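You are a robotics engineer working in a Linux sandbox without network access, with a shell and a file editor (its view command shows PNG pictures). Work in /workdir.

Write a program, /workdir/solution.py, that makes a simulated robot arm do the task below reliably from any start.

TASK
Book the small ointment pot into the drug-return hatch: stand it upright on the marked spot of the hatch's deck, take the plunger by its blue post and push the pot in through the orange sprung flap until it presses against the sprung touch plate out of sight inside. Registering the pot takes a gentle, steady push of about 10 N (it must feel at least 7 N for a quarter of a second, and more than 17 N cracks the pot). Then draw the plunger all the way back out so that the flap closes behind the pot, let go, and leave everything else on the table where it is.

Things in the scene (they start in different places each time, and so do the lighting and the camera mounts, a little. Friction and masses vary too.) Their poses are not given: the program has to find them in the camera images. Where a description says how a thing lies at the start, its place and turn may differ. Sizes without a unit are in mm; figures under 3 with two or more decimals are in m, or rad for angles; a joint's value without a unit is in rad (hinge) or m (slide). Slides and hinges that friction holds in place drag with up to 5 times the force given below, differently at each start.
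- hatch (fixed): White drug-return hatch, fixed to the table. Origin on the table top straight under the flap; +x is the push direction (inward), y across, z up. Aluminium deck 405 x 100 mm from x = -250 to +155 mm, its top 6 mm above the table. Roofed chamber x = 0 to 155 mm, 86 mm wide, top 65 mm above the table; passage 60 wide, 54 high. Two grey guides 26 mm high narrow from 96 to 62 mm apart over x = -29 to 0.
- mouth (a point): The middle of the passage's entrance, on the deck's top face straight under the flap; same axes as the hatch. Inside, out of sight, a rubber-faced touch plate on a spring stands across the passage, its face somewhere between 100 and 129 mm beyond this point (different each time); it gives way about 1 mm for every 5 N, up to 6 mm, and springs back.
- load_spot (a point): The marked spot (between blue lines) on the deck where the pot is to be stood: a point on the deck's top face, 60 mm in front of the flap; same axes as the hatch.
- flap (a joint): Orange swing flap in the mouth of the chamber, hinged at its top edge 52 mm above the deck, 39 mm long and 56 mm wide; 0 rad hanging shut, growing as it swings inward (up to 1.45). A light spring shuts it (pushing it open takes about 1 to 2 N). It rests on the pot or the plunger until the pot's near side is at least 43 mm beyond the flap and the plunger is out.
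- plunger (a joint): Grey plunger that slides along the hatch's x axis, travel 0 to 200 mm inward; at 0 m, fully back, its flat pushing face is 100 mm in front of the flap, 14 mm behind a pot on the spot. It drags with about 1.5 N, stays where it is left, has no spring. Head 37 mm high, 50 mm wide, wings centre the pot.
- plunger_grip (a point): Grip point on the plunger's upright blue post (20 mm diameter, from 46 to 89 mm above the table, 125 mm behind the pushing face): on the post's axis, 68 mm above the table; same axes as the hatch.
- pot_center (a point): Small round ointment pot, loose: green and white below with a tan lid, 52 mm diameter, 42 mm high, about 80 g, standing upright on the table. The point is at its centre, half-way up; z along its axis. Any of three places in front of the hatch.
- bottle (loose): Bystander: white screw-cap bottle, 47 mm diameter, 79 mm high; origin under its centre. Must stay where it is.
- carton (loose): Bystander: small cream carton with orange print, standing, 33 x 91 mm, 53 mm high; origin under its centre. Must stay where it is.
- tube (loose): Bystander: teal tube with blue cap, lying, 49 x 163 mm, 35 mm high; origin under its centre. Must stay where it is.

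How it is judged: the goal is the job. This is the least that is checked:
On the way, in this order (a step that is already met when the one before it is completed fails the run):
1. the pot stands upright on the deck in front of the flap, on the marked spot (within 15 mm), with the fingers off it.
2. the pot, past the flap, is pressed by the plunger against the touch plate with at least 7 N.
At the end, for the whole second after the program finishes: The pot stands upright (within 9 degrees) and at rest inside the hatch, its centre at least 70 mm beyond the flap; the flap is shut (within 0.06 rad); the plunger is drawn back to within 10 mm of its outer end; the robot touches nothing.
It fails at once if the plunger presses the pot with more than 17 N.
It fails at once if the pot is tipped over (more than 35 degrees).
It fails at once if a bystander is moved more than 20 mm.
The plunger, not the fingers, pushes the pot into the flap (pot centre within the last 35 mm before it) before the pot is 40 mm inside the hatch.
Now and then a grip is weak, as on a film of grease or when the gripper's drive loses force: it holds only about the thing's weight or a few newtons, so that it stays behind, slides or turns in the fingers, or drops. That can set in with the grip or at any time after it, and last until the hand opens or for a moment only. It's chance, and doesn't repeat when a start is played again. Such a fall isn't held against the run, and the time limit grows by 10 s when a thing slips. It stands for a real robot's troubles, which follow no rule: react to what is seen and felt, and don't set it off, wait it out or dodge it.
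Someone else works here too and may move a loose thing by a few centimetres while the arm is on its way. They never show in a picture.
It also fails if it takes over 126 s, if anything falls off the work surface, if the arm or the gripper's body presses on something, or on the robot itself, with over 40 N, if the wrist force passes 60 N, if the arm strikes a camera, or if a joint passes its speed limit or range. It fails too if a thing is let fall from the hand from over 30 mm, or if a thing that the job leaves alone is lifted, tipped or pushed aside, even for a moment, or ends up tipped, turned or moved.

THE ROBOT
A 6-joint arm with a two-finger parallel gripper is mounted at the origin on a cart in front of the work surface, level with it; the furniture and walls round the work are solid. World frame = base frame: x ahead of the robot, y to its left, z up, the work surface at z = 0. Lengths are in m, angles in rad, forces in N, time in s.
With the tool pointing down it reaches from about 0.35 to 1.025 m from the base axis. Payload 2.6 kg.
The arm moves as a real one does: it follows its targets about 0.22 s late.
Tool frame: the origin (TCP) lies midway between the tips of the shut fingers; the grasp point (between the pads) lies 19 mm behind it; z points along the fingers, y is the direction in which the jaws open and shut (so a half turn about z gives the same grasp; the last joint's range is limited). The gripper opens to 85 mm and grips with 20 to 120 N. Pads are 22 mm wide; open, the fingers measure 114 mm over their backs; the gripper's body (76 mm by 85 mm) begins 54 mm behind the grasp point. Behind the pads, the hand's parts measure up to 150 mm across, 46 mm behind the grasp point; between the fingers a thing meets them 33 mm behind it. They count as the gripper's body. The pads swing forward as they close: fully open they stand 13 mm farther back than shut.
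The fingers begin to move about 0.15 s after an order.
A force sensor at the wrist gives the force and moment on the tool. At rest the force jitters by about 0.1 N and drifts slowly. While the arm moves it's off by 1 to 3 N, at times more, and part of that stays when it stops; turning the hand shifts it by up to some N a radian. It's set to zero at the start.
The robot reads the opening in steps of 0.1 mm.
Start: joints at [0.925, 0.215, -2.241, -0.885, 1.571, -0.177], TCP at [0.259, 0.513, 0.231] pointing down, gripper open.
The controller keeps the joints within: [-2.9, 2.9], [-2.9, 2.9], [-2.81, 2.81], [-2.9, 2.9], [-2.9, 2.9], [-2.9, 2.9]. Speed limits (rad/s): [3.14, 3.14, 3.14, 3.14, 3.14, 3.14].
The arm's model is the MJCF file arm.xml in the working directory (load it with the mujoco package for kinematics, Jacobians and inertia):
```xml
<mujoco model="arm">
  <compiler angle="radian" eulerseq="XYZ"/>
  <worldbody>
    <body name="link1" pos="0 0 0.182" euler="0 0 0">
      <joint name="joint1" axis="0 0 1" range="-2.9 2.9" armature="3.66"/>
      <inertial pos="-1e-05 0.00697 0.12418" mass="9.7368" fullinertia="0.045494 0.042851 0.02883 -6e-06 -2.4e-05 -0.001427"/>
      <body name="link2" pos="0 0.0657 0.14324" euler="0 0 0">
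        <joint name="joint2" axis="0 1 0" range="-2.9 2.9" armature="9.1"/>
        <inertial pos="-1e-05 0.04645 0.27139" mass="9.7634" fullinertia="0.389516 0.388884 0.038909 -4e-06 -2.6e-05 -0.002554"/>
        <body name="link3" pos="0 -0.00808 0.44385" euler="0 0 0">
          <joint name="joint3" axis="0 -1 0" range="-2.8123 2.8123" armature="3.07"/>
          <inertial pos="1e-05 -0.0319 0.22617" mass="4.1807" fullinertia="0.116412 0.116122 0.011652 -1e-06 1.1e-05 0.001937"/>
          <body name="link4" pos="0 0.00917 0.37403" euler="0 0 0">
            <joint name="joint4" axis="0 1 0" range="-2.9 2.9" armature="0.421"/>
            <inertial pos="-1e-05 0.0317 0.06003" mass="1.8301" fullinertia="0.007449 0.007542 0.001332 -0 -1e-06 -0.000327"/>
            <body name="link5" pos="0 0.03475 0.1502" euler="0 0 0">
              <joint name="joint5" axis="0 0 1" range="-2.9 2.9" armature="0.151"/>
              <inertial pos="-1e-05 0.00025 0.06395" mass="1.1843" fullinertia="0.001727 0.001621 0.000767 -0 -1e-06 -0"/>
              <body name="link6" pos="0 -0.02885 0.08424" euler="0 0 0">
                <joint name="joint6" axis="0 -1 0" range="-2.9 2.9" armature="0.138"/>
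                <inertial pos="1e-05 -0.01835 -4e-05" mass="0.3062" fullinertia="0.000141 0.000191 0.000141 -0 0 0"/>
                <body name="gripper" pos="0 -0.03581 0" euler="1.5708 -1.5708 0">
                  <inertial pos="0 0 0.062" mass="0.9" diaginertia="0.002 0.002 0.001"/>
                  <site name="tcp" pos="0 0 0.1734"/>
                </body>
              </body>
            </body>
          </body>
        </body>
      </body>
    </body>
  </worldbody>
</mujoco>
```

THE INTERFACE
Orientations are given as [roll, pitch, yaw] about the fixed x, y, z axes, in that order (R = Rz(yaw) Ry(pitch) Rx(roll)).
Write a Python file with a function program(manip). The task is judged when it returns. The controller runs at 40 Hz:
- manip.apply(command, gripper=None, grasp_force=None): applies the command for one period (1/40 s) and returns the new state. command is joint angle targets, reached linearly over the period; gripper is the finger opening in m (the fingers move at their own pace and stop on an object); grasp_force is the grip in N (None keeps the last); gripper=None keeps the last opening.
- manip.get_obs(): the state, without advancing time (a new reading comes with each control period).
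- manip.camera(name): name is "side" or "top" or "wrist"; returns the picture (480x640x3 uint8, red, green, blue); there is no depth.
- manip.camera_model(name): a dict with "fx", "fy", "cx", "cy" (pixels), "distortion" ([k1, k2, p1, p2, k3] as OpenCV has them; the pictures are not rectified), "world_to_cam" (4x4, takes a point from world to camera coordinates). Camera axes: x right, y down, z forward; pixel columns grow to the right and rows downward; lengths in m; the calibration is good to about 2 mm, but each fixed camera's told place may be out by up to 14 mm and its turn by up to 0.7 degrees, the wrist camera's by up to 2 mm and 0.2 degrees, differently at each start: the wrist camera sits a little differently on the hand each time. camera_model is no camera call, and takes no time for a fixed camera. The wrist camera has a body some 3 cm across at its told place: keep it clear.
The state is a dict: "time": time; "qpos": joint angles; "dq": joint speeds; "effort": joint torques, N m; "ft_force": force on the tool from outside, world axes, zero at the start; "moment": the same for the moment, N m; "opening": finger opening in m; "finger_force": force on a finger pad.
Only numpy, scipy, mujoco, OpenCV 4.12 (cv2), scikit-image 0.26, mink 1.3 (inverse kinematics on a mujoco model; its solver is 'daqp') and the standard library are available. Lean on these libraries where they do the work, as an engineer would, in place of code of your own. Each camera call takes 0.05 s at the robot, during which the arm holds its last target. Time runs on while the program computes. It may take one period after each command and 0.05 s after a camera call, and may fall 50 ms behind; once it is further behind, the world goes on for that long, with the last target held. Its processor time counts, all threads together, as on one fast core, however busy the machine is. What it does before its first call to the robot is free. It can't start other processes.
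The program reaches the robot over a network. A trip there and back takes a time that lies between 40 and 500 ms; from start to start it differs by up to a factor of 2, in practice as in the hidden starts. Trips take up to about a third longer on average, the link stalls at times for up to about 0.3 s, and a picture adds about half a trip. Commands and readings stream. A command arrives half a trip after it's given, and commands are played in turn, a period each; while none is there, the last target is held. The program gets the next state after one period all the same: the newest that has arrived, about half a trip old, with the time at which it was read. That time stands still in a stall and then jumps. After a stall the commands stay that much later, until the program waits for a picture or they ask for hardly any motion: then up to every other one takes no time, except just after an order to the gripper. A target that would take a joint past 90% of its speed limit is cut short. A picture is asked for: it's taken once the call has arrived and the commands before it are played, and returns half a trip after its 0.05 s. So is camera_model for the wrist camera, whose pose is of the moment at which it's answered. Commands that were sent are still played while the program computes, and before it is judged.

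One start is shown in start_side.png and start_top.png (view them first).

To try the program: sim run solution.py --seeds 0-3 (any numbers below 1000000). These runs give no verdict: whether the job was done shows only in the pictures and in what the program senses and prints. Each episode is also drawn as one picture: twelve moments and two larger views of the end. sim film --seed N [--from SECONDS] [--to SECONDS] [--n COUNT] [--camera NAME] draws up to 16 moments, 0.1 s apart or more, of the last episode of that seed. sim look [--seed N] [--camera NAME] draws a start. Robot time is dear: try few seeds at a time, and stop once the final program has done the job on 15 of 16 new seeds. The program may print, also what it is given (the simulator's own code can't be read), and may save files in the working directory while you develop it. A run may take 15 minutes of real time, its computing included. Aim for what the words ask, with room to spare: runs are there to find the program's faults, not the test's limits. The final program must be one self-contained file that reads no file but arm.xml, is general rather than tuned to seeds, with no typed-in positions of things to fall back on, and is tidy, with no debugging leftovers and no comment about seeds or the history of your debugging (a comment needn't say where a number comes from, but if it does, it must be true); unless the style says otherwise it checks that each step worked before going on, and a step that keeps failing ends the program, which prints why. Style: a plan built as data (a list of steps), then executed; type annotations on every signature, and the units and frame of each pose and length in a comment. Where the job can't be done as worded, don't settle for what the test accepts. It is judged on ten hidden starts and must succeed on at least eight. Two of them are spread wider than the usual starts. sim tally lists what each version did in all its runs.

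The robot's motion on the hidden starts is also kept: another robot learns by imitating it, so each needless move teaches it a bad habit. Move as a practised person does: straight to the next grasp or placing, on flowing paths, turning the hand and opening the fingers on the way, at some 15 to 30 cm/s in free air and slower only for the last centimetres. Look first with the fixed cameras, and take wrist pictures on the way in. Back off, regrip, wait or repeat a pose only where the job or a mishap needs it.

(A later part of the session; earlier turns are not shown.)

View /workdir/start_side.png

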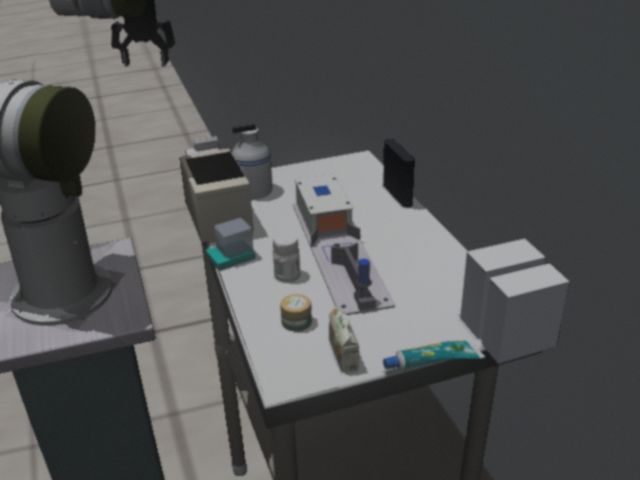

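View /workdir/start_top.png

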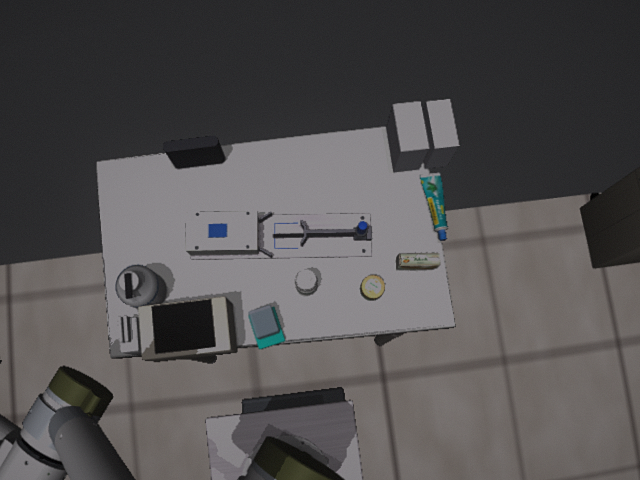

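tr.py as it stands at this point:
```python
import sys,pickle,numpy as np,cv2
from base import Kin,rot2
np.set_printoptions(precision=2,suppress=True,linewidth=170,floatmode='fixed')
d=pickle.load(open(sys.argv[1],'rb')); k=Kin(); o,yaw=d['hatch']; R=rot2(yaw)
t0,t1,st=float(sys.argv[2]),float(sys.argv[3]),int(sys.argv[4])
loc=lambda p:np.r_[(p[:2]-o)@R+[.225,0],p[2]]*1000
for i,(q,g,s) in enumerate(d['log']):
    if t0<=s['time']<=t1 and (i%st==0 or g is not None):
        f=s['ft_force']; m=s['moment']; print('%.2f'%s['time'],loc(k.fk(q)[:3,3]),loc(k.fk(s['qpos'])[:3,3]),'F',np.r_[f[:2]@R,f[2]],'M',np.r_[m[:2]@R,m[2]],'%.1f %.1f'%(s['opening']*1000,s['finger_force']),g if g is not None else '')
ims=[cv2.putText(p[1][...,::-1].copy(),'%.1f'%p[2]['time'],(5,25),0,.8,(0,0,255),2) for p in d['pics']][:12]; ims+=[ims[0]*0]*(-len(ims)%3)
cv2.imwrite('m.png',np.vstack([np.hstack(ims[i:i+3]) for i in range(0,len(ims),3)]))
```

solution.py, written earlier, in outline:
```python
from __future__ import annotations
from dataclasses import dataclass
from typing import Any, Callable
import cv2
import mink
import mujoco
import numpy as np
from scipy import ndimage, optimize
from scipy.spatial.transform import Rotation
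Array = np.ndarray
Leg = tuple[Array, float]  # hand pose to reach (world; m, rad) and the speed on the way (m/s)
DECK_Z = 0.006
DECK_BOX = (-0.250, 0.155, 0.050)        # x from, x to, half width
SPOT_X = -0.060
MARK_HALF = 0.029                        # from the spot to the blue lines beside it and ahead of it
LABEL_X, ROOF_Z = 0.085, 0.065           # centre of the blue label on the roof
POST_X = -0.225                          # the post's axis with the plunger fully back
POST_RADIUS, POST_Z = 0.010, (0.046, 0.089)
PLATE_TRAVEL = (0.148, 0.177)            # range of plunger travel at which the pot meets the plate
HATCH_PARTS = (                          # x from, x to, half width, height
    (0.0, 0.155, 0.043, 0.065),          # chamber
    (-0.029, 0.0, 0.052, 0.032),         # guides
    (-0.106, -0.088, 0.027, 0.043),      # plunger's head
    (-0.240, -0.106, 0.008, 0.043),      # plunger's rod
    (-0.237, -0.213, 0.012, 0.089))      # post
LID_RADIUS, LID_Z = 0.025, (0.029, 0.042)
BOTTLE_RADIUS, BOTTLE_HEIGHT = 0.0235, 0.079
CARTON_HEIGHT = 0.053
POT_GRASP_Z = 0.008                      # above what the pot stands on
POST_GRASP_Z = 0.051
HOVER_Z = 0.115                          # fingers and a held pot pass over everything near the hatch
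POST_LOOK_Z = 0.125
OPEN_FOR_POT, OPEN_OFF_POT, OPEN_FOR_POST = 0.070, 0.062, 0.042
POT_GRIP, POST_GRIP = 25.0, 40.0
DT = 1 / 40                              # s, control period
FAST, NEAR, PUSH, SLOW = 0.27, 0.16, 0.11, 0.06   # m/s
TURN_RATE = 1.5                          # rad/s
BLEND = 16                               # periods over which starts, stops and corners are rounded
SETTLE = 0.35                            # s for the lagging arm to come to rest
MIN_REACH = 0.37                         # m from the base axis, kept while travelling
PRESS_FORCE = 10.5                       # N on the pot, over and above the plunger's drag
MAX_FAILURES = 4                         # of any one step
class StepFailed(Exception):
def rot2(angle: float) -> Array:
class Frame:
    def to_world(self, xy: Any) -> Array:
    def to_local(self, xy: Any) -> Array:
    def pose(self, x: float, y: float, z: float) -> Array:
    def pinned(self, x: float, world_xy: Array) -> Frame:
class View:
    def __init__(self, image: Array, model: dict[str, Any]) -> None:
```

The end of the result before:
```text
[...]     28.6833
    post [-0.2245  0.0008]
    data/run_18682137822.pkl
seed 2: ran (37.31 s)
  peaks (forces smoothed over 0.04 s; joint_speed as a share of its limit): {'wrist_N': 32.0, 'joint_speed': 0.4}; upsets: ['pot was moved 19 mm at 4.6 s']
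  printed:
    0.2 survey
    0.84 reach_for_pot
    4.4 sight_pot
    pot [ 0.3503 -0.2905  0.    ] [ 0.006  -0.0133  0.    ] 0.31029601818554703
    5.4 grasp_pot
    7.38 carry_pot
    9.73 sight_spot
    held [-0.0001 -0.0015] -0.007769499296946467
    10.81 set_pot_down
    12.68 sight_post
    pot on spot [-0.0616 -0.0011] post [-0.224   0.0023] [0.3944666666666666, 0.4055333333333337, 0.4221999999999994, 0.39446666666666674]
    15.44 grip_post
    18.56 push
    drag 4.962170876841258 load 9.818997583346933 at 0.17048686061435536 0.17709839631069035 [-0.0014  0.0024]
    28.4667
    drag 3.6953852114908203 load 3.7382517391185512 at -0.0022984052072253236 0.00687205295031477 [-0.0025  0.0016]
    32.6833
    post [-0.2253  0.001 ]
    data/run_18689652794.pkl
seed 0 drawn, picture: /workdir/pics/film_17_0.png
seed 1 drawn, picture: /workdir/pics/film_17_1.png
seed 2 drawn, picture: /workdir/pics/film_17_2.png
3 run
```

```bash
cd /workdir; python tr.py data/run_18682959412.pkl 13 31 6 | cut -c1-150; python tr.py data/run_18682137822.pkl 17.5 30 8
```

View /workdir/m.png

```text
13.05 [-0.00 -0.00 81.60] [ -2.85  -3.13 134.95] F [-1.49 -2.48 -0.06] M [-0.08  0.05 -0.03] 47.6 0.0 
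13.22 [ 0.00  0.00 63.86] [ -4.07  -5.82 128.25] F [-2.52 -2.40  1.06] M [-0.10  0.10 -0.02] 34.0 0.0 
13.38 [ 0.00  0.00 54.66] [ -2.79  -2.75 106.89] F [-1.79 -2.30 -0.46] M [-0.06  0.07 -0.03] 34.0 0.0 
13.53 [ 0.00  0.00 54.00] [-2.55 -2.22 87.70] F [-1.06 -2.04 -0.58] M [-0.07  0.06 -0.03] 34.0 0.0 
13.66 [ 0.00 -0.00 54.00] [-2.35 -1.79 73.41] F [-1.78 -2.23 -0.05] M [-0.07  0.06 -0.03] 34.0 0.0 0.021
13.68 [-0.00 -0.00 54.00] [-2.36 -1.86 71.07] F [-1.56 -2.80  0.24] M [-0.10  0.07 -0.02] 34.0 0.0 
13.83 [ 0.00  0.00 54.00] [-1.63 -0.05 58.87] F [-2.06 -1.53 -0.60] M [-0.05  0.07 -0.01] 34.0 0.0 
13.95 [-0.00 -0.00 54.00] [-1.61 -0.05 55.86] F [-1.67 -1.43  0.04] M [-0.05  0.07 -0.02] 34.0 0.0 0.0203
14.13 [ 0.00 -0.00 54.00] [ 1.32 -0.53 54.87] F [12.56  4.11 12.18] M [ 1.05 -2.65  0.10] 22.3 6.8 
14.26 [ 0.00  0.00 54.00] [ 2.04 -0.67 54.92] F [ 5.84 -0.17  3.77] M [ 0.26 -1.36  0.02] 21.0 3.8 
14.31 [ 0.00 -0.00 54.00] [ 2.05 -0.70 54.90] F [5.05 0.50 4.83] M [ 0.41 -1.21  0.03] 21.0 3.3 0.02
14.43 [ 0.00 -0.00 54.00] [ 2.36 -0.71 54.90] F [6.35 0.81 5.21] M [ 0.47 -1.49  0.04] 20.4 4.2 
14.58 [ 0.00  0.00 54.00] [ 2.35 -0.72 54.89] F [7.35 1.16 5.73] M [ 0.55 -1.67  0.04] 20.4 4.6 
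14.62 [ 0.00  0.00 54.00] [ 2.36 -0.73 54.90] F [6.45 1.23 5.54] M [ 0.57 -1.56  0.04] 20.4 4.3 0.0197
14.71 [-0.00 -0.00 54.00] [ 2.42 -0.74 54.89] F [7.65 1.54 6.15] M [ 0.65 -1.76  0.06] 20.3 4.9 
14.87 [ 0.00  0.00 54.00] [ 2.50 -0.73 54.89] F [7.57 1.72 6.09] M [ 0.62 -1.71  0.04] 20.1 4.7 
14.95 [ 0.00 -0.00 54.00] [ 2.49 -0.73 54.89] F [7.68 1.73 6.19] M [ 0.63 -1.77  0.05] 20.1 4.9 0.0194
15.03 [-0.00 -0.00 54.00] [ 2.49 -0.73 54.89] F [7.67 1.55 6.46] M [ 0.62 -1.77  0.05] 20.1 4.9 
15.18 [ 0.00 -0.00 54.00] [ 2.58 -0.74 54.90] F [7.70 2.27 6.98] M [ 0.74 -1.73  0.05] 19.8 7.2 
15.28 [ 0.00  0.00 54.00] [ 2.58 -0.74 54.90] F [7.33 2.02 6.77] M [ 0.71 -1.68  0.06] 19.8 7.2 0.019
15.33 [ 0.00  0.00 54.00] [ 2.58 -0.74 54.90] F [7.39 2.07 6.76] M [ 0.71 -1.65  0.06] 19.8 7.2 
15.46 [ 0.00 -0.00 54.00] [ 2.60 -0.74 54.92] F [7.57 2.32 7.20] M [ 0.79 -1.64  0.06] 19.7 13.3 
15.57 [-0.00 -0.00 54.00] [ 2.60 -0.74 54.91] F [7.41 2.54 7.43] M [ 0.78 -1.67  0.07] 19.7 13.3 0.0
15.60 [ 0.01  0.00 54.01] [ 2.60 -0.74 54.91] F [7.25 2.47 7.29] M [ 0.77 -1.68  0.06] 19.7 13.3 
15.77 [ 3.22  0.03 54.05] [ 2.60 -0.74 54.93] F [7.46 2.50 7.29] M [ 0.81 -1.66  0.06] 19.6 19.7 
15.92 [16.40  0.06 54.10] [ 2.60 -0.74 54.93] F [7.70 2.72 7.39] M [ 0.81 -1.68  0.07] 19.6 19.6 
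16.07 [32.77  0.08 54.15] [ 2.60 -0.74 54.93] F [7.73 2.81 7.51] M [ 0.83 -1.67  0.06] 19.6 19.6 
16.23 [49.15  0.11 54.19] [ 2.68 -0.69 55.06] F [-1.24 -0.16  3.56] M [ 0.32 -0.15  0.08] 19.6 19.4 
16.38 [65.54  0.11 54.20] [ 9.49 -0.61 55.09] F [-7.69  0.21  4.43] M [0.34 0.78 0.13] 19.6 20.1 
16.51 [81.92  0.12 54.24] [20.87 -0.60 54.95] F [-7.32  3.72 11.64] M [1.07 0.77 0.11] 19.6 20.9 
16.68 [98.31  0.18 54.36] [38.87 -0.56 54.75] F [-7.27  9.37 19.72] M [1.98 0.75 0.05] 19.6 22.0 
16.83 [114.69   0.27  54.53] [52.98 -0.50 54.62] F [-7.06 10.68 24.63] M [ 2.37  1.00 -0.00] 19.6 22.9 
16.98 [130.83   0.38  54.74] [66.63 -0.46 54.51] F [-10.26  14.59  29.03] M [ 3.01  1.22 -0.05] 19.6 23.9 
17.12 [140.84   0.52  55.00] [83.29 -0.34 54.45] F [-8.79 16.14 31.77] M [ 3.29  1.05 -0.07] 19.6 23.9 
17.27 [142.23   0.67  55.26] [99.15 -0.19 54.45] F [-8.39 15.97 30.92] M [ 3.33  0.97 -0.08] 19.6 23.8 
17.42 [143.58   0.82  55.52] [115.71  -0.02  54.46] F [-8.12 16.32 29.50] M [ 3.29  0.97 -0.08] 19.6 23.6 
17.55 [144.93   0.96  55.76] [128.71   0.13  54.49] F [-7.11 14.57 27.71] M [ 3.02  0.94 -0.10] 19.6 23.3 
17.73 [145.15   1.09  55.98] [137.35   0.29  54.58] F [-7.31 11.49 23.43] M [ 2.38  0.97 -0.10] 19.6 22.7 
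17.88 [146.38   1.18  56.16] [139.73   0.37  54.64] F [-7.50  8.56 19.63] M [ 1.89  1.00 -0.10] 19.6 22.2 
17.98 [147.28   1.25  56.31] [140.94   0.42  54.69] F [-7.66  6.71 17.49] M [ 1.51  1.02 -0.10] 19.6 21.9 
18.18 [148.63   1.30  56.43] [142.17   0.50  54.77] F [-7.54  2.89 12.53] M [ 0.88  1.05 -0.10] 19.6 21.3 
18.32 [149.31   1.33  56.51] [143.25   0.55  54.82] F [-7.94  1.09 10.14] M [ 0.53  1.04 -0.11] 19.6 21.0 
18.43 [150.31   1.33  56.58] [144.01   0.58  54.85] F [-7.82  0.25  8.52] M [ 0.30  1.05 -0.10] 19.6 20.7 
18.62 [151.21   1.34  56.62] [145.52   0.63  54.89] F [-7.41 -1.14  6.06] M [ 0.02  1.05 -0.11] 19.6 20.5 
18.77 [152.56   1.34  56.65] [146.38   0.65  54.91] F [-7.37 -1.76  4.61] M [-0.10  1.05 -0.10] 19.6 20.3 
18.92 [153.56   1.34  56.67] [147.30   0.67  54.93] F [-7.45 -2.77  3.71] M [-0.22  1.07 -0.11] 19.6 20.2 
19.08 [154.22   1.34  56.69] [148.36   0.69  54.94] F [-7.58 -3.15  3.05] M [-0.31  1.07 -0.11] 19.6 20.1 
19.23 [155.35   1.34  56.69] [149.57   0.71  54.95] F [-6.85 -3.31  2.91] M [-0.38  1.05 -0.10] 19.6 20.1 
19.37 [156.70   1.34  56.70] [150.53   0.73  54.96] F [-7.64 -3.38  1.87] M [-0.43  1.08 -0.10] 19.6 20.0 
19.50 [157.58   1.34  56.70] [151.30   0.74  54.96] F [-7.29 -3.99  2.04] M [-0.49  1.06 -0.10] 19.6 20.0 
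19.68 [158.44   1.34  56.70] [152.50   0.76  54.97] F [-7.11 -4.39  2.00] M [-0.57  1.07 -0.09] 19.6 20.0 
19.83 [159.33   1.33  56.70] [153.68   0.78  54.97] F [-7.25 -4.86  1.46] M [-0.65  1.06 -0.10] 19.6 19.9 
19.97 [160.68   1.33  56.70] [154.57   0.80  54.98] F [-7.45 -5.38  1.53] M [-0.71  1.07 -0.10] 19.6 19.9 
20.10 [161.54   1.32  56.70] [155.38   0.81  54.98] F [-7.24 -5.47  1.15] M [-0.78  1.06 -0.10] 19.6 19.9 
20.27 [162.46   1.31  56.70] [156.47   0.83  54.99] F [-7.65 -6.08  0.45] M [-0.85  1.08 -0.09] 19.6 19.9 
20.42 [163.39   1.29  56.70] [157.58   0.85  54.99] F [-7.49 -6.70  0.30] M [-0.96  1.08 -0.12] 19.6 19.8 
20.57 [164.67   1.27  56.70] [158.64   0.87  55.00] F [-7.33 -7.49 -0.18] M [-1.06  1.08 -0.11] 19.6 19.8 
20.71 [165.45   1.24  56.70] [159.41   0.88  55.00] F [-6.94 -7.66 -0.78] M [-1.13  1.07 -0.10] 19.6 19.7 
20.87 [166.45   1.21  56.70] [160.35   0.90  55.01] F [-7.31 -7.85 -0.80] M [-1.20  1.09 -0.10] 19.6 19.7 
21.02 [167.49   1.18  56.70] [161.62   0.93  55.02] F [-7.03 -8.38 -1.25] M [-1.33  1.08 -0.10] 19.6 19.6 
21.16 [168.59   1.14  56.70] [162.51   0.95  55.03] F [-7.42 -9.09 -1.65] M [-1.42  1.08 -0.10] 19.6 19.6 
21.29 [169.44   1.09  56.70] [163.30   0.96  55.03] F [-6.91 -9.58 -2.10] M [-1.50  1.09 -0.10] 19.6 19.6 
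21.48 [170.50   1.04  56.70] [164.66   0.99  55.04] F [ -6.99 -10.19  -2.57] M [-1.66  1.09 -0.10] 19.6 19.6 
21.62 [171.54   0.99  56.69] [165.70   1.01  55.05] F [ -7.10 -11.03  -3.39] M [-1.79  1.09 -0.10] 19.6 19.6 
21.73 [172.55   0.92  56.67] [166.46   1.03  55.06] F [ -6.97 -11.59  -3.86] M [-1.88  1.10 -0.11] 19.6 19.6 
21.93 [173.61   0.85  56.66] [167.70   1.07  55.05] F [ -7.10 -12.53  -2.90] M [-2.07  1.08 -0.10] 19.6 19.7 
22.05 [174.40   0.78  56.64] [168.56   1.09  55.07] F [ -7.16 -12.98  -3.57] M [-2.20  1.09 -0.10] 19.6 19.7 
22.15 [175.23   0.70  56.62] [169.30   1.11  55.07] F [ -7.03 -13.50  -4.43] M [-2.31  1.09 -0.10] 19.6 19.7 
22.38 [175.48   0.61  56.60] [170.80   1.16  55.08] F [ -6.72 -15.40  -4.50] M [-2.60  1.09 -0.11] 19.6 19.7 
22.53 [176.83   0.51  56.58] [171.60   1.17  55.08] F [ -6.94 -15.96  -4.76] M [-2.70  1.09 -0.11] 19.6 19.7 
22.68 [178.18   0.42  56.56] [171.93   1.14  55.07] F [ -7.29 -14.21  -3.93] M [-2.37  1.09 -0.10] 19.6 19.8 
22.82 [179.17   0.33  56.54] [172.53   1.13  55.06] F [ -6.55 -13.32  -3.60] M [-2.22  1.07 -0.10] 19.6 19.9 
22.96 [179.45   0.26  56.53] [173.42   1.13  55.05] F [ -7.09 -12.25  -2.91] M [-2.10  1.07 -0.10] 19.6 19.9 
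23.13 [180.78   0.19  56.53] [174.79   1.13  55.05] F [ -8.11 -11.93  -2.28] M [-1.94  1.18 -0.11] 19.6 20.0 
23.27 [181.46   0.13  56.52] [175.33   1.11  55.05] F [ -9.77 -10.37  -2.05] M [-1.73  1.52 -0.09] 19.6 20.2 
23.43 [181.86   0.08  56.52] [175.61   1.10  55.04] F [-11.16  -9.83  -1.18] M [-1.56  1.70 -0.08] 19.6 20.4 
23.58 [181.68   0.03  56.52] [176.10   1.09  55.04] F [-13.21  -9.07  -0.85] M [-1.39  2.05 -0.08] 19.6 20.7 
23.70 [181.99  -0.01  56.52] [176.40   1.08  55.05] F [-14.82  -8.05   0.08] M [-1.27  2.25 -0.07] 19.6 20.9 
23.86 [182.52  -0.04  56.52] [176.62   1.07  55.04] F [-15.69  -7.51  -0.04] M [-1.17  2.40 -0.06] 19.6 21.0 
24.02 [182.77  -0.06  56.52] [176.62   1.07  55.04] F [-15.35  -6.94   0.22] M [-1.09  2.38 -0.06] 19.6 21.0 
24.06 [182.44  -0.09  56.52] [176.62   1.07  55.03] F [-15.61  -7.03   0.35] M [-1.06  2.38 -0.07] 19.6 21.1 
24.32 [182.66  -0.11  56.52] [176.82   1.06  55.04] F [-16.69  -6.85   1.10] M [-0.98  2.51 -0.06] 19.6 21.4 
24.48 [182.86  -0.13  56.52] [176.93   1.06  55.04] F [-17.17  -6.45   1.02] M [-0.95  2.58 -0.07] 19.6 21.6 
24.63 [183.02  -0.15  56.52] [176.94   1.06  55.04] F [-17.05  -6.33   0.89] M [-0.93  2.58 -0.06] 19.6 21.6 
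24.77 [182.73  -0.17  56.52] [176.94   1.05  55.04] F [-17.19  -6.14   1.27] M [-0.87  2.58 -0.06] 19.6 21.7 
24.93 [178.00  -0.18  56.52] [176.94   1.05  55.03] F [-17.00  -5.61   1.65] M [-0.80  2.57 -0.07] 19.6 21.7 
25.04 [163.47  -0.20  56.52] [177.04   1.04  55.03] F [-17.68  -5.84   1.63] M [-0.80  2.66 -0.07] 19.6 21.8 
25.21 [146.89  -0.21  56.52] [177.04   1.04  55.03] F [-17.27  -5.69   1.84] M [-0.79  2.64 -0.08] 19.6 21.7 
25.38 [130.32  -0.22  56.52] [177.00   1.02  54.95] F [-8.04 -4.84  2.71] M [-0.61  1.07 -0.06] 19.6 20.7 
25.53 [113.74  -0.22  56.54] [172.37   0.83  54.77] F [4.91 1.77 7.45] M [ 0.60 -0.75 -0.17] 19.6 21.1 
25.64 [97.17 -0.17 56.61] [162.15   0.59  54.68] F [ 4.62  8.67 12.13] M [ 1.86 -0.78 -0.13] 19.6 21.5 
25.78 [80.59 -0.08 56.71] [147.50   0.44  54.68] F [ 1.40  9.55 10.68] M [ 1.99 -1.20 -0.07] 19.6 21.5 
25.98 [64.02  0.00 56.79] [125.39   0.27  54.70] F [ 4.25  7.11 10.84] M [ 1.55 -0.72 -0.08] 19.6 21.5 
26.12 [47.44  0.05 56.85] [110.63   0.26  54.79] F [ 2.94 -0.14  5.40] M [ 0.33 -0.56 -0.09] 19.6 20.9 
26.27 [30.86  0.02 56.86] [93.41  0.33 54.89] F [  4.25 -11.01  -0.68] M [-1.84 -0.62 -0.11] 19.6 20.6 
26.41 [14.88 -0.05 56.85] [78.72  0.25 54.96] F [  3.85 -14.05  -4.26] M [-2.28 -0.57 -0.12] 19.6 20.2 
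26.55 [ 6.59 -0.14 56.81] [63.44  0.16 55.04] F [  4.23 -16.51  -8.85] M [-2.74 -0.50 -0.12] 19.6 20.0 
26.73 [ 5.55 -0.27 56.73] [43.74  0.05 55.17] F [  3.68 -19.80 -14.70] M [-3.36 -0.46 -0.11] 19.6 20.1 
26.83 [ 4.20 -0.41 56.60] [33.16  0.01 55.28] F [  3.91 -20.99 -18.98] M [-3.72 -0.41 -0.10] 19.6 20.2 
26.92 [ 2.85 -0.58 56.42] [25.14 -0.02 55.36] F [  3.99 -23.22 -22.50] M [-4.02 -0.37 -0.07] 19.6 20.3 
27.16 [ 2.30 -0.75 56.22] [13.77 -0.07 55.48] F [  3.65 -25.05 -26.48] M [-4.36 -0.37 -0.05] 19.4 20.4 
27.32 [ 1.26 -0.94 56.00] [11.98 -0.09 55.49] F [  4.00 -24.95 -27.32] M [-4.32 -0.37 -0.06] 19.4 20.4 
27.48 [-0.09 -1.11 55.79] [11.05 -0.15 55.43] F [  4.23 -22.34 -23.90] M [-3.91 -0.42 -0.06] 19.4 20.6 
27.62 [-1.44 -1.27 55.59] [ 9.88 -0.20 55.38] F [  4.26 -20.57 -21.64] M [-3.56 -0.44 -0.05] 19.4 20.6 
27.77 [-2.21 -1.41 55.43] [ 8.55 -0.29 55.32] F [  3.66 -17.36 -18.47] M [-2.96 -0.45 -0.04] 19.4 20.7 
27.93 [-3.25 -1.51 55.29] [ 7.05 -0.37 55.25] F [  3.58 -13.95 -14.76] M [-2.37 -0.49 -0.02] 19.6 20.9 
28.07 [-4.60 -1.59 55.19] [ 5.71 -0.44 55.21] F [  3.67 -12.47 -12.43] M [-1.96 -0.51 -0.03] 19.6 21.0 
28.23 [-5.72 -1.66 55.10] [ 4.21 -0.51 55.15] F [ 3.65 -9.48 -9.85] M [-1.46 -0.54 -0.01] 19.6 21.1 
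28.38 [-6.72 -1.69 55.04] [ 2.89 -0.57 55.10] F [ 3.69 -7.91 -7.17] M [-1.10 -0.56 -0.00] 19.6 21.2 
28.42 [-6.53 -1.72 55.00] [ 2.73 -0.59 55.07] F [ 5.50 -6.57 -5.88] M [-0.93 -0.82 -0.00] 19.6 21.4 
28.67 [-6.47 -1.74 54.97] [ 2.63 -0.69 54.91] F [12.77 -2.76 -0.04] M [-0.08 -2.12 -0.02] 19.6 22.8 
28.73 [ 2.61 -0.71 54.89] [ 2.61 -0.71 54.88] F [14.07 -1.77  1.19] M [ 0.08 -2.32 -0.02] 19.6 23.1 0.034
28.80 [ 2.61 -0.71 54.89] [ 2.61 -0.73 54.86] F [14.43 -1.23  2.03] M [ 0.20 -2.40 -0.03] 19.6 23.4 
28.93 [ 2.61 -0.71 54.89] [ 2.60 -0.74 54.85] F [15.03 -0.55  2.58] M [ 0.31 -2.50 -0.03] 19.6 23.5 
29.12 [ 2.61 -0.71 54.89] [ 2.59 -0.77 54.81] F [15.95  0.55  4.15] M [ 0.52 -2.67 -0.03] 19.6 24.0 
29.27 [ 2.61 -0.71 54.89] [ 2.20 -0.65 54.82] F [ 5.86 -2.42 -0.74] M [-0.23 -1.11 -0.02] 20.9 3.0 
29.43 [ 2.54 -0.69 56.59] [ 1.33 -0.74 55.01] F [-0.90 -2.19 -0.19] M [-0.07  0.00 -0.03] 34.0 0.0 
29.58 [ 1.90 -0.51 71.28] [ 1.35 -1.28 55.61] F [-1.28 -1.85 -0.06] M [-0.08  0.05 -0.02] 34.0 0.0 
29.73 [ 0.88 -0.24 94.85] [ 1.95 -1.00 55.43] F [-1.46 -2.31  0.10] M [-0.07  0.06 -0.02] 34.0 0.0 
29.88 [  0.13  -0.03 112.03] [ 2.38 -0.68 54.94] F [-1.03 -2.02 -0.02] M [-0.07  0.05 -0.02] 34.0 0.0 
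30.02 [  0.00  -0.00 115.00] [ 2.68  0.22 55.23] F [-1.60 -2.27 -1.04] M [-0.09  0.07 -0.02] 34.0 0.0 
30.15 [  0.00  -0.00 115.00] [ 2.93  0.50 66.04] F [-1.76 -1.57 -0.63] M [-0.07  0.05 -0.02] 34.0 0.0 
30.32 [  0.00  -0.00 115.00] [ 2.30 -1.04 91.84] F [-1.88 -2.32  0.01] M [-0.09  0.07 -0.03] 34.0 0.0 
17.62 [ 0.00  0.00 54.00] [-0.55 -0.15 54.38] F [-2.94 -0.03  1.73] M [-0.31  0.62  0.00] 19.7 12.5 
17.79 [ 0.00  0.00 54.00] [-0.55 -0.14 54.39] F [-3.10 -0.51  1.55] M [-0.38  0.65  0.01] 19.7 12.9 0.0
17.82 [ 0.01  0.00 54.00] [-0.55 -0.14 54.39] F [-3.20 -0.36  1.50] M [-0.38  0.65 -0.00] 19.7 12.9 
18.01 [ 6.62  0.00 54.00] [-0.55 -0.14 54.41] F [-3.22 -0.47  2.03] M [-0.38  0.69  0.01] 19.6 19.8 
18.21 [27.31  0.00 54.00] [-0.55 -0.14 54.41] F [-3.56 -0.28  1.59] M [-0.37  0.76 -0.00] 19.6 19.8 
18.39 [49.15 -0.00 54.00] [-0.27 -0.10 54.42] F [-6.45 -2.82  1.64] M [-0.77  1.18  0.03] 19.6 19.8 
18.61 [71.00 -0.01 54.06] [11.29 -0.23 54.17] F [-5.66  3.79 15.76] M [0.54 1.08 0.06] 19.6 21.5 
18.80 [92.85  0.06 54.33] [29.41 -0.37 53.93] F [-6.74 12.25 29.74] M [2.15 0.87 0.09] 19.6 23.3 
19.00 [114.69   0.18  54.66] [50.78 -0.32 53.94] F [-9.59 12.60 28.43] M [2.05 1.47 0.04] 19.6 23.5 
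19.22 [135.38   0.30  54.99] [74.38 -0.29 53.91] F [-8.27 12.98 29.44] M [2.23 1.20 0.06] 19.6 23.3 
19.37 [141.99   0.41  55.31] [91.24 -0.24 53.92] F [-7.54 12.39 28.30] M [2.09 1.08 0.05] 19.6 23.1 
19.56 [143.58   0.51  55.61] [112.52  -0.15  53.96] F [-7.31 10.62 25.99] M [1.74 1.14 0.05] 19.6 22.7 
19.81 [144.93   0.59  55.88] [134.54  -0.03  54.03] F [-6.98  7.07 22.16] M [ 1.06  1.11 -0.00] 19.6 22.1 
20.00 [145.93   0.61  56.10] [139.68   0.05  54.10] F [-6.42  4.09 18.23] M [0.46 1.19 0.01] 19.6 21.7 
20.20 [147.73   0.62  56.27] [142.06   0.12  54.15] F [-6.08  1.58 15.57] M [-0.05  1.19 -0.00] 19.6 21.3 
20.42 [148.86   0.62  56.42] [143.45   0.17  54.20] F [-6.21 -0.99 11.66] M [-0.45  1.23  0.01] 19.6 20.9 
20.60 [150.08   0.61  56.52] [144.88   0.20  54.23] F [-6.49 -1.66 10.51] M [-0.68  1.25 -0.00] 19.6 20.7 
20.79 [151.66   0.59  56.62] [146.29   0.22  54.26] F [-6.40 -2.61  9.49] M [-0.87  1.26 -0.01] 19.6 20.6 
20.98 [152.78   0.57  56.70] [147.35   0.24  54.28] F [-6.51 -3.47  8.00] M [-1.00  1.28  0.00] 19.6 20.4 
21.21 [153.91   0.53  56.76] [148.82   0.26  54.29] F [-6.75 -4.29  6.91] M [-1.11  1.30  0.00] 19.6 20.3 
21.38 [155.71   0.49  56.82] [150.22   0.27  54.30] F [-6.59 -4.34  6.50] M [-1.19  1.28 -0.00] 19.6 20.3 
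21.59 [156.77   0.45  56.87] [151.52   0.28  54.31] F [-6.37 -4.94  6.10] M [-1.23  1.30  0.00] 19.6 20.2 
21.80 [158.07   0.40  56.91] [152.93   0.29  54.32] F [-6.28 -4.84  6.03] M [-1.24  1.31  0.01] 19.6 20.2 
21.98 [159.64   0.35  56.96] [154.28   0.29  54.32] F [-6.38 -4.28  5.36] M [-1.23  1.30  0.00] 19.6 20.2 
22.21 [160.73   0.31  57.00] [155.69   0.30  54.32] F [-6.49 -4.62  5.40] M [-1.23  1.30  0.00] 19.6 20.2 
22.41 [162.12   0.26  57.04] [157.16   0.31  54.33] F [-7.00 -4.52  5.28] M [-1.25  1.41  0.01] 19.6 20.2 
22.62 [162.83   0.22  57.08] [157.71   0.31  54.35] F [-9.10 -4.70  4.92] M [-1.28  1.77  0.02] 19.6 20.2 
22.81 [163.17   0.17  57.11] [158.26   0.32  54.38] F [-11.32  -5.17   4.17] M [-1.31  2.13  0.04] 19.6 20.3 
22.97 [163.69   0.12  57.13] [158.65   0.33  54.39] F [-12.69  -5.03   3.71] M [-1.34  2.38  0.05] 19.6 20.3 
23.20 [164.10   0.07  57.15] [158.94   0.33  54.41] F [-13.77  -5.00   3.38] M [-1.32  2.57  0.05] 19.6 20.4 
23.41 [164.31   0.02  57.17] [159.13   0.33  54.41] F [-14.92  -4.78   3.16] M [-1.30  2.71  0.06] 19.6 20.4 
23.61 [164.54  -0.03  57.18] [159.37   0.32  54.42] F [-15.60  -4.66   2.78] M [-1.26  2.84  0.05] 19.6 20.5 
23.81 [164.69  -0.08  57.19] [159.45   0.32  54.43] F [-16.13  -4.72   2.92] M [-1.24  2.91  0.07] 19.6 20.5 
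23.99 [164.73  -0.13  57.20] [159.50   0.32  54.43] F [-16.19  -4.63   2.58] M [-1.24  2.95  0.07] 19.6 20.6 
24.21 [162.82  -0.17  57.20] [159.63   0.32  54.43] F [-16.87  -4.33   2.65] M [-1.20  3.03  0.06] 19.6 20.6 
24.40 [145.67  -0.21  57.21] [159.66   0.32  54.43] F [-16.93  -4.59   2.63] M [-1.20  3.05  0.06] 19.6 20.6 
24.59 [123.77  -0.26  57.22] [159.67   0.32  54.43] F [-17.15  -4.42   2.33] M [-1.20  3.06  0.06] 19.6 20.6 
24.81 [101.86  -0.31  57.23] [158.17   0.34  54.28] F [ 2.81 -7.13  3.47] M [-1.58 -0.03 -0.02] 19.6 20.6 
24.99 [79.95 -0.42 57.24] [144.52   0.37  54.36] F [  4.26 -10.45  -2.60] M [-2.21 -0.79 -0.07] 19.6 21.9 
25.22 [58.04 -0.55 57.21] [123.78   0.40  54.48] F [  6.73 -13.21  -7.73] M [-2.68 -0.42 -0.10] 19.6 21.7 
25.41 [36.13 -0.71 57.11] [103.62   0.44  54.65] F [  5.48 -16.07 -15.76] M [-3.22 -0.25 -0.10] 19.6 21.4 
25.61 [14.80 -0.88 56.95] [82.21  0.34 54.60] F [  6.46 -13.21 -13.01] M [-2.67 -0.41 -0.10] 19.6 21.9 
25.81 [ 6.08 -1.01 56.83] [60.33  0.20 54.53] F [ 6.91 -8.98 -9.49] M [-1.98 -0.44 -0.08] 19.6 21.9 
26.01 [ 4.65 -1.10 56.76] [38.35  0.07 54.44] F [ 6.47 -5.10 -5.06] M [-1.21 -0.47 -0.06] 19.6 21.9 
26.21 [ 2.85 -1.14 56.74] [20.92 -0.02 54.40] F [ 6.01 -3.86 -2.97] M [-0.80 -0.41 -0.03] 19.6 21.8 
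26.39 [ 2.04 -1.16 56.73] [15.42 -0.07 54.37] F [ 5.79 -1.54 -1.48] M [-0.56 -0.43 -0.05] 19.6 21.8 
26.60 [ 0.24 -1.17 56.73] [13.15 -0.09 54.35] F [ 6.14 -0.72 -0.35] M [-0.37 -0.44 -0.04] 19.6 21.8 
26.79 [-1.44 -1.17 56.73] [11.80 -0.10 54.34] F [ 6.00 -0.19  0.42] M [-0.28 -0.45 -0.04] 19.6 21.8 
26.98 [-2.02 -1.17 56.73] [10.60 -0.11 54.34] F [6.10 0.28 0.27] M [-0.22 -0.45 -0.04] 19.6 21.8 
27.19 [-3.82 -1.17 56.73] [ 8.89 -0.12 54.33] F [5.88 0.19 0.52] M [-0.19 -0.44 -0.05] 19.6 21.8 
27.40 [-5.62 -1.17 56.73] [ 7.60 -0.12 54.33] F [6.27 0.21 0.48] M [-0.17 -0.45 -0.03] 19.6 21.8 
27.60 [-6.53 -1.17 56.73] [ 6.17 -0.13 54.33] F [6.00 0.49 0.87] M [-0.15 -0.45 -0.04] 19.6 21.8 
27.80 [-8.33 -1.17 56.73] [ 4.42 -0.14 54.33] F [6.14 0.70 0.96] M [-0.12 -0.46 -0.04] 19.6 21.9 
28.01 [-9.91 -1.17 56.73] [ 3.05 -0.14 54.32] F [6.19 0.58 1.23] M [-0.10 -0.45 -0.04] 19.6 21.8 
28.20 [-10.82  -1.17  56.73] [ 1.65 -0.15 54.32] F [6.27 0.57 1.07] M [-0.07 -0.46 -0.03] 19.6 21.8 
28.41 [-12.62  -1.17  56.73] [-0.18 -0.16 54.32] F [5.66 0.84 1.21] M [-0.04 -0.47 -0.05] 19.6 21.9 
28.59 [-13.63  -1.17  56.74] [-0.52 -0.19 54.25] F [8.71 2.34 3.67] M [ 0.21 -0.97 -0.04] 19.6 22.5 
28.70 [-0.54 -0.21 54.22] [-0.55 -0.22 54.21] F [10.72  3.49  4.80] M [ 0.44 -1.36 -0.05] 19.6 23.0 0.034
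28.78 [-0.54 -0.21 54.22] [-0.58 -0.24 54.16] F [12.95  4.47  6.61] M [ 0.66 -1.74 -0.04] 19.6 23.5 
29.01 [-0.54 -0.21 54.22] [-0.63 -0.34 54.02] F [18.55  7.90 11.13] M [ 1.32 -2.73 -0.01] 19.6 25.5 
29.20 [-0.54 -0.21 54.33] [-1.46 -0.06 53.22] F [-0.76  1.33  0.14] M [-0.01  0.06 -0.00] 29.1 0.0 
29.36 [-0.43 -0.17 67.24] [-0.05  0.17 53.22] F [-0.28  1.37  0.21] M [ 0.00  0.01 -0.01] 34.0 0.0 
29.57 [-0.15 -0.06 98.43] [-0.52  0.08 53.68] F [0.06 1.14 0.51] M [0.00 0.02 0.00] 34.0 0.0 
29.79 [ -0.00  -0.00 114.64] [-0.11  0.94 54.56] F [ 0.20  1.54 -1.35] M [ 0.01  0.02 -0.00] 34.0 0.0
```

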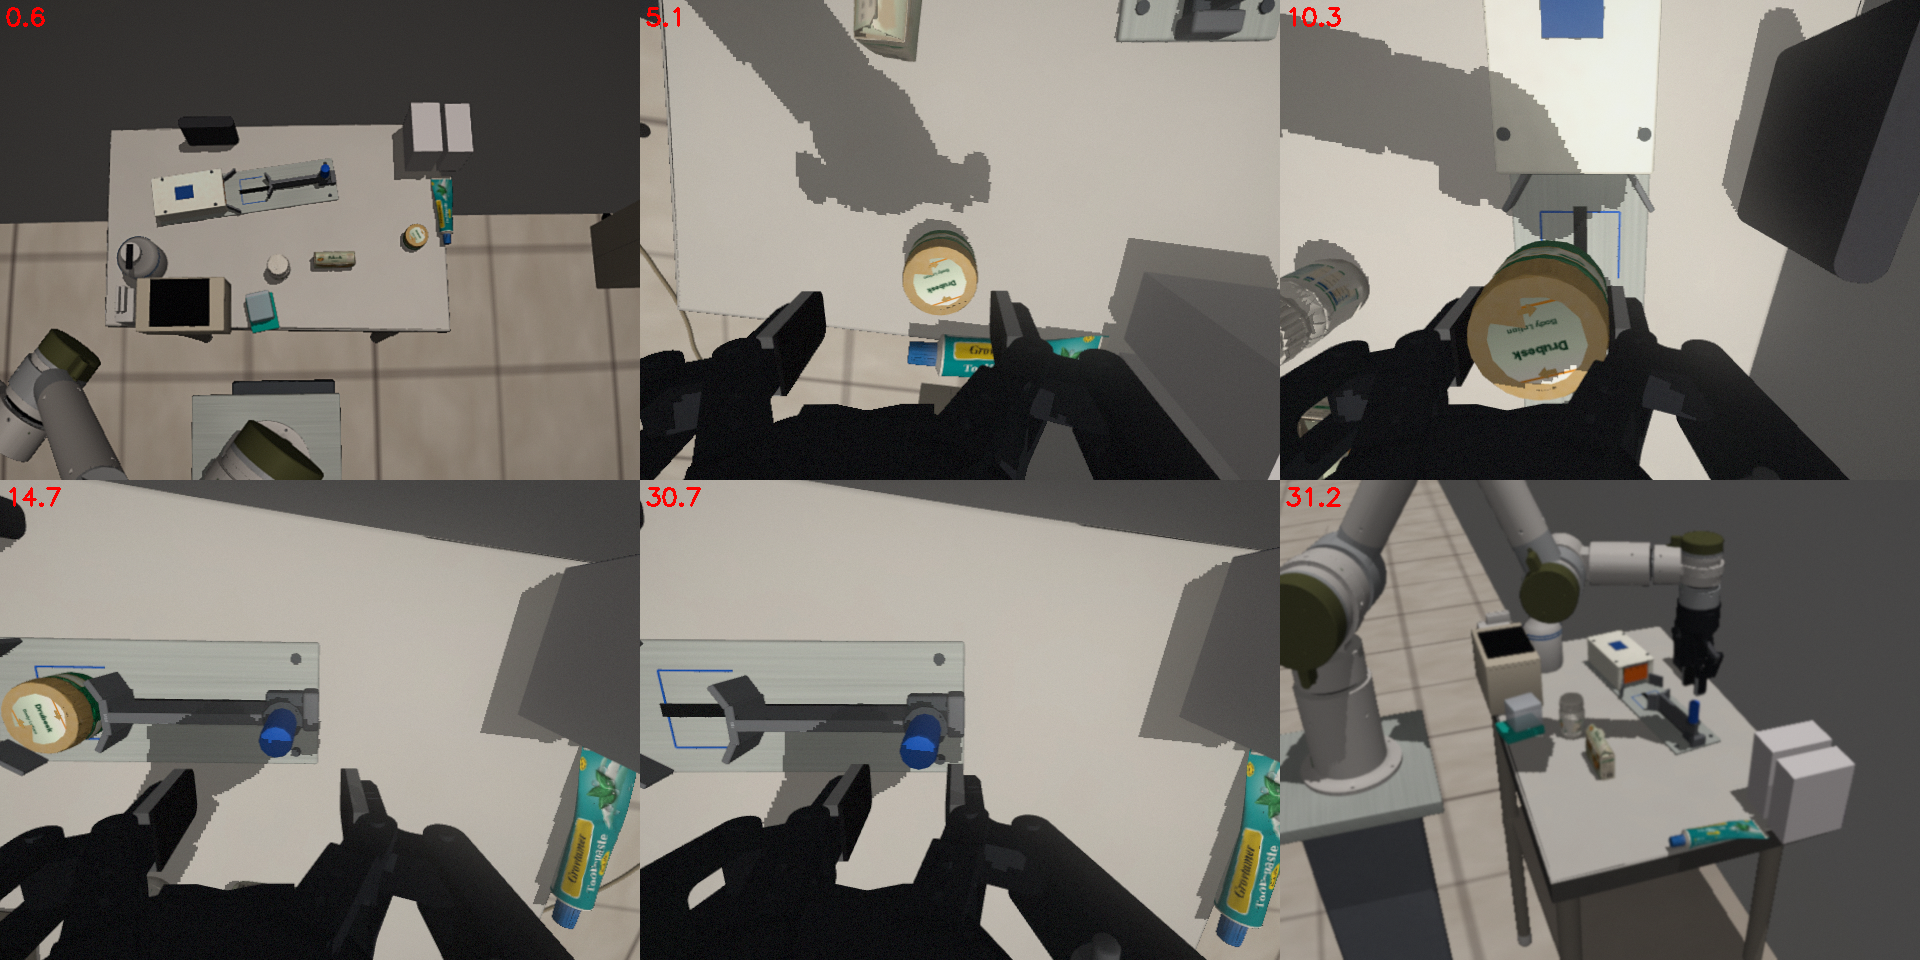

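```bash
cd /workdir; cat > t8.py <<'E'
import solution as S, cv2, numpy as np, glob, pickle
from solution import *
m=pickle.load(open(sorted(glob.glob('data/cap*'))[0],'rb'))['top_m']
bm=S.best_match; sc=[]
def spy(a,b):
    r=bm(a,b); c=cv2.minMaxLoc(a)[3]; a2=cv2.circle(a.copy(),c,20,0,-1); sc.append(bm(a2,b)); return r
S.best_match=spy
o=[]
for i in (11,12,16,27,65,75,15,24):
    im=cv2.imread(f'looks/{i}.png')[...,::-1].copy(); sc.clear()
    v=View(im,m); h=find_hatch(v); pot=find_lid(v,h.to_world([-.11,.1]),.38,0); print(i,sc)
    c=sc[0][0] if i not in(15,24) else pot
    o.append(np.vstack([v.plan(im,Frame(c,0),.04,.06,.0005)[0],cv2.cvtColor((np.clip(v.plan(v.warm,Frame(c,0),.04,.06,.0005)[0],0,1)*255).astype(np.uint8),cv2.COLOR_GRAY2RGB)]))
cv2.imwrite('m.png',np.hstack(o)[...,::-1])
E
python t8.py
```

View /workdir/m.png

```text
11 [(array([0.02871782, 0.02278758]), 0.16101281344890594)]
12 [(array([ 0.03899416, -0.02529339]), 0.11130139231681824)]
16 [(array([0.06406954, 0.02110919]), 0.12740887701511383)]
27 [(array([0.25112248, 0.45066927]), 0.11553816497325897)]
65 [(array([ 0.02751671, -0.05972479]), 0.12042168527841568)]
75 [(array([ 0.04137866, -0.00779234]), 0.13503305613994598)]
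15 [(array([0.0539149 , 0.03990333]), 0.12077024579048157)]
24 [(array([ 0.53012363, -0.41127576]), 0.06815575063228607)]
```

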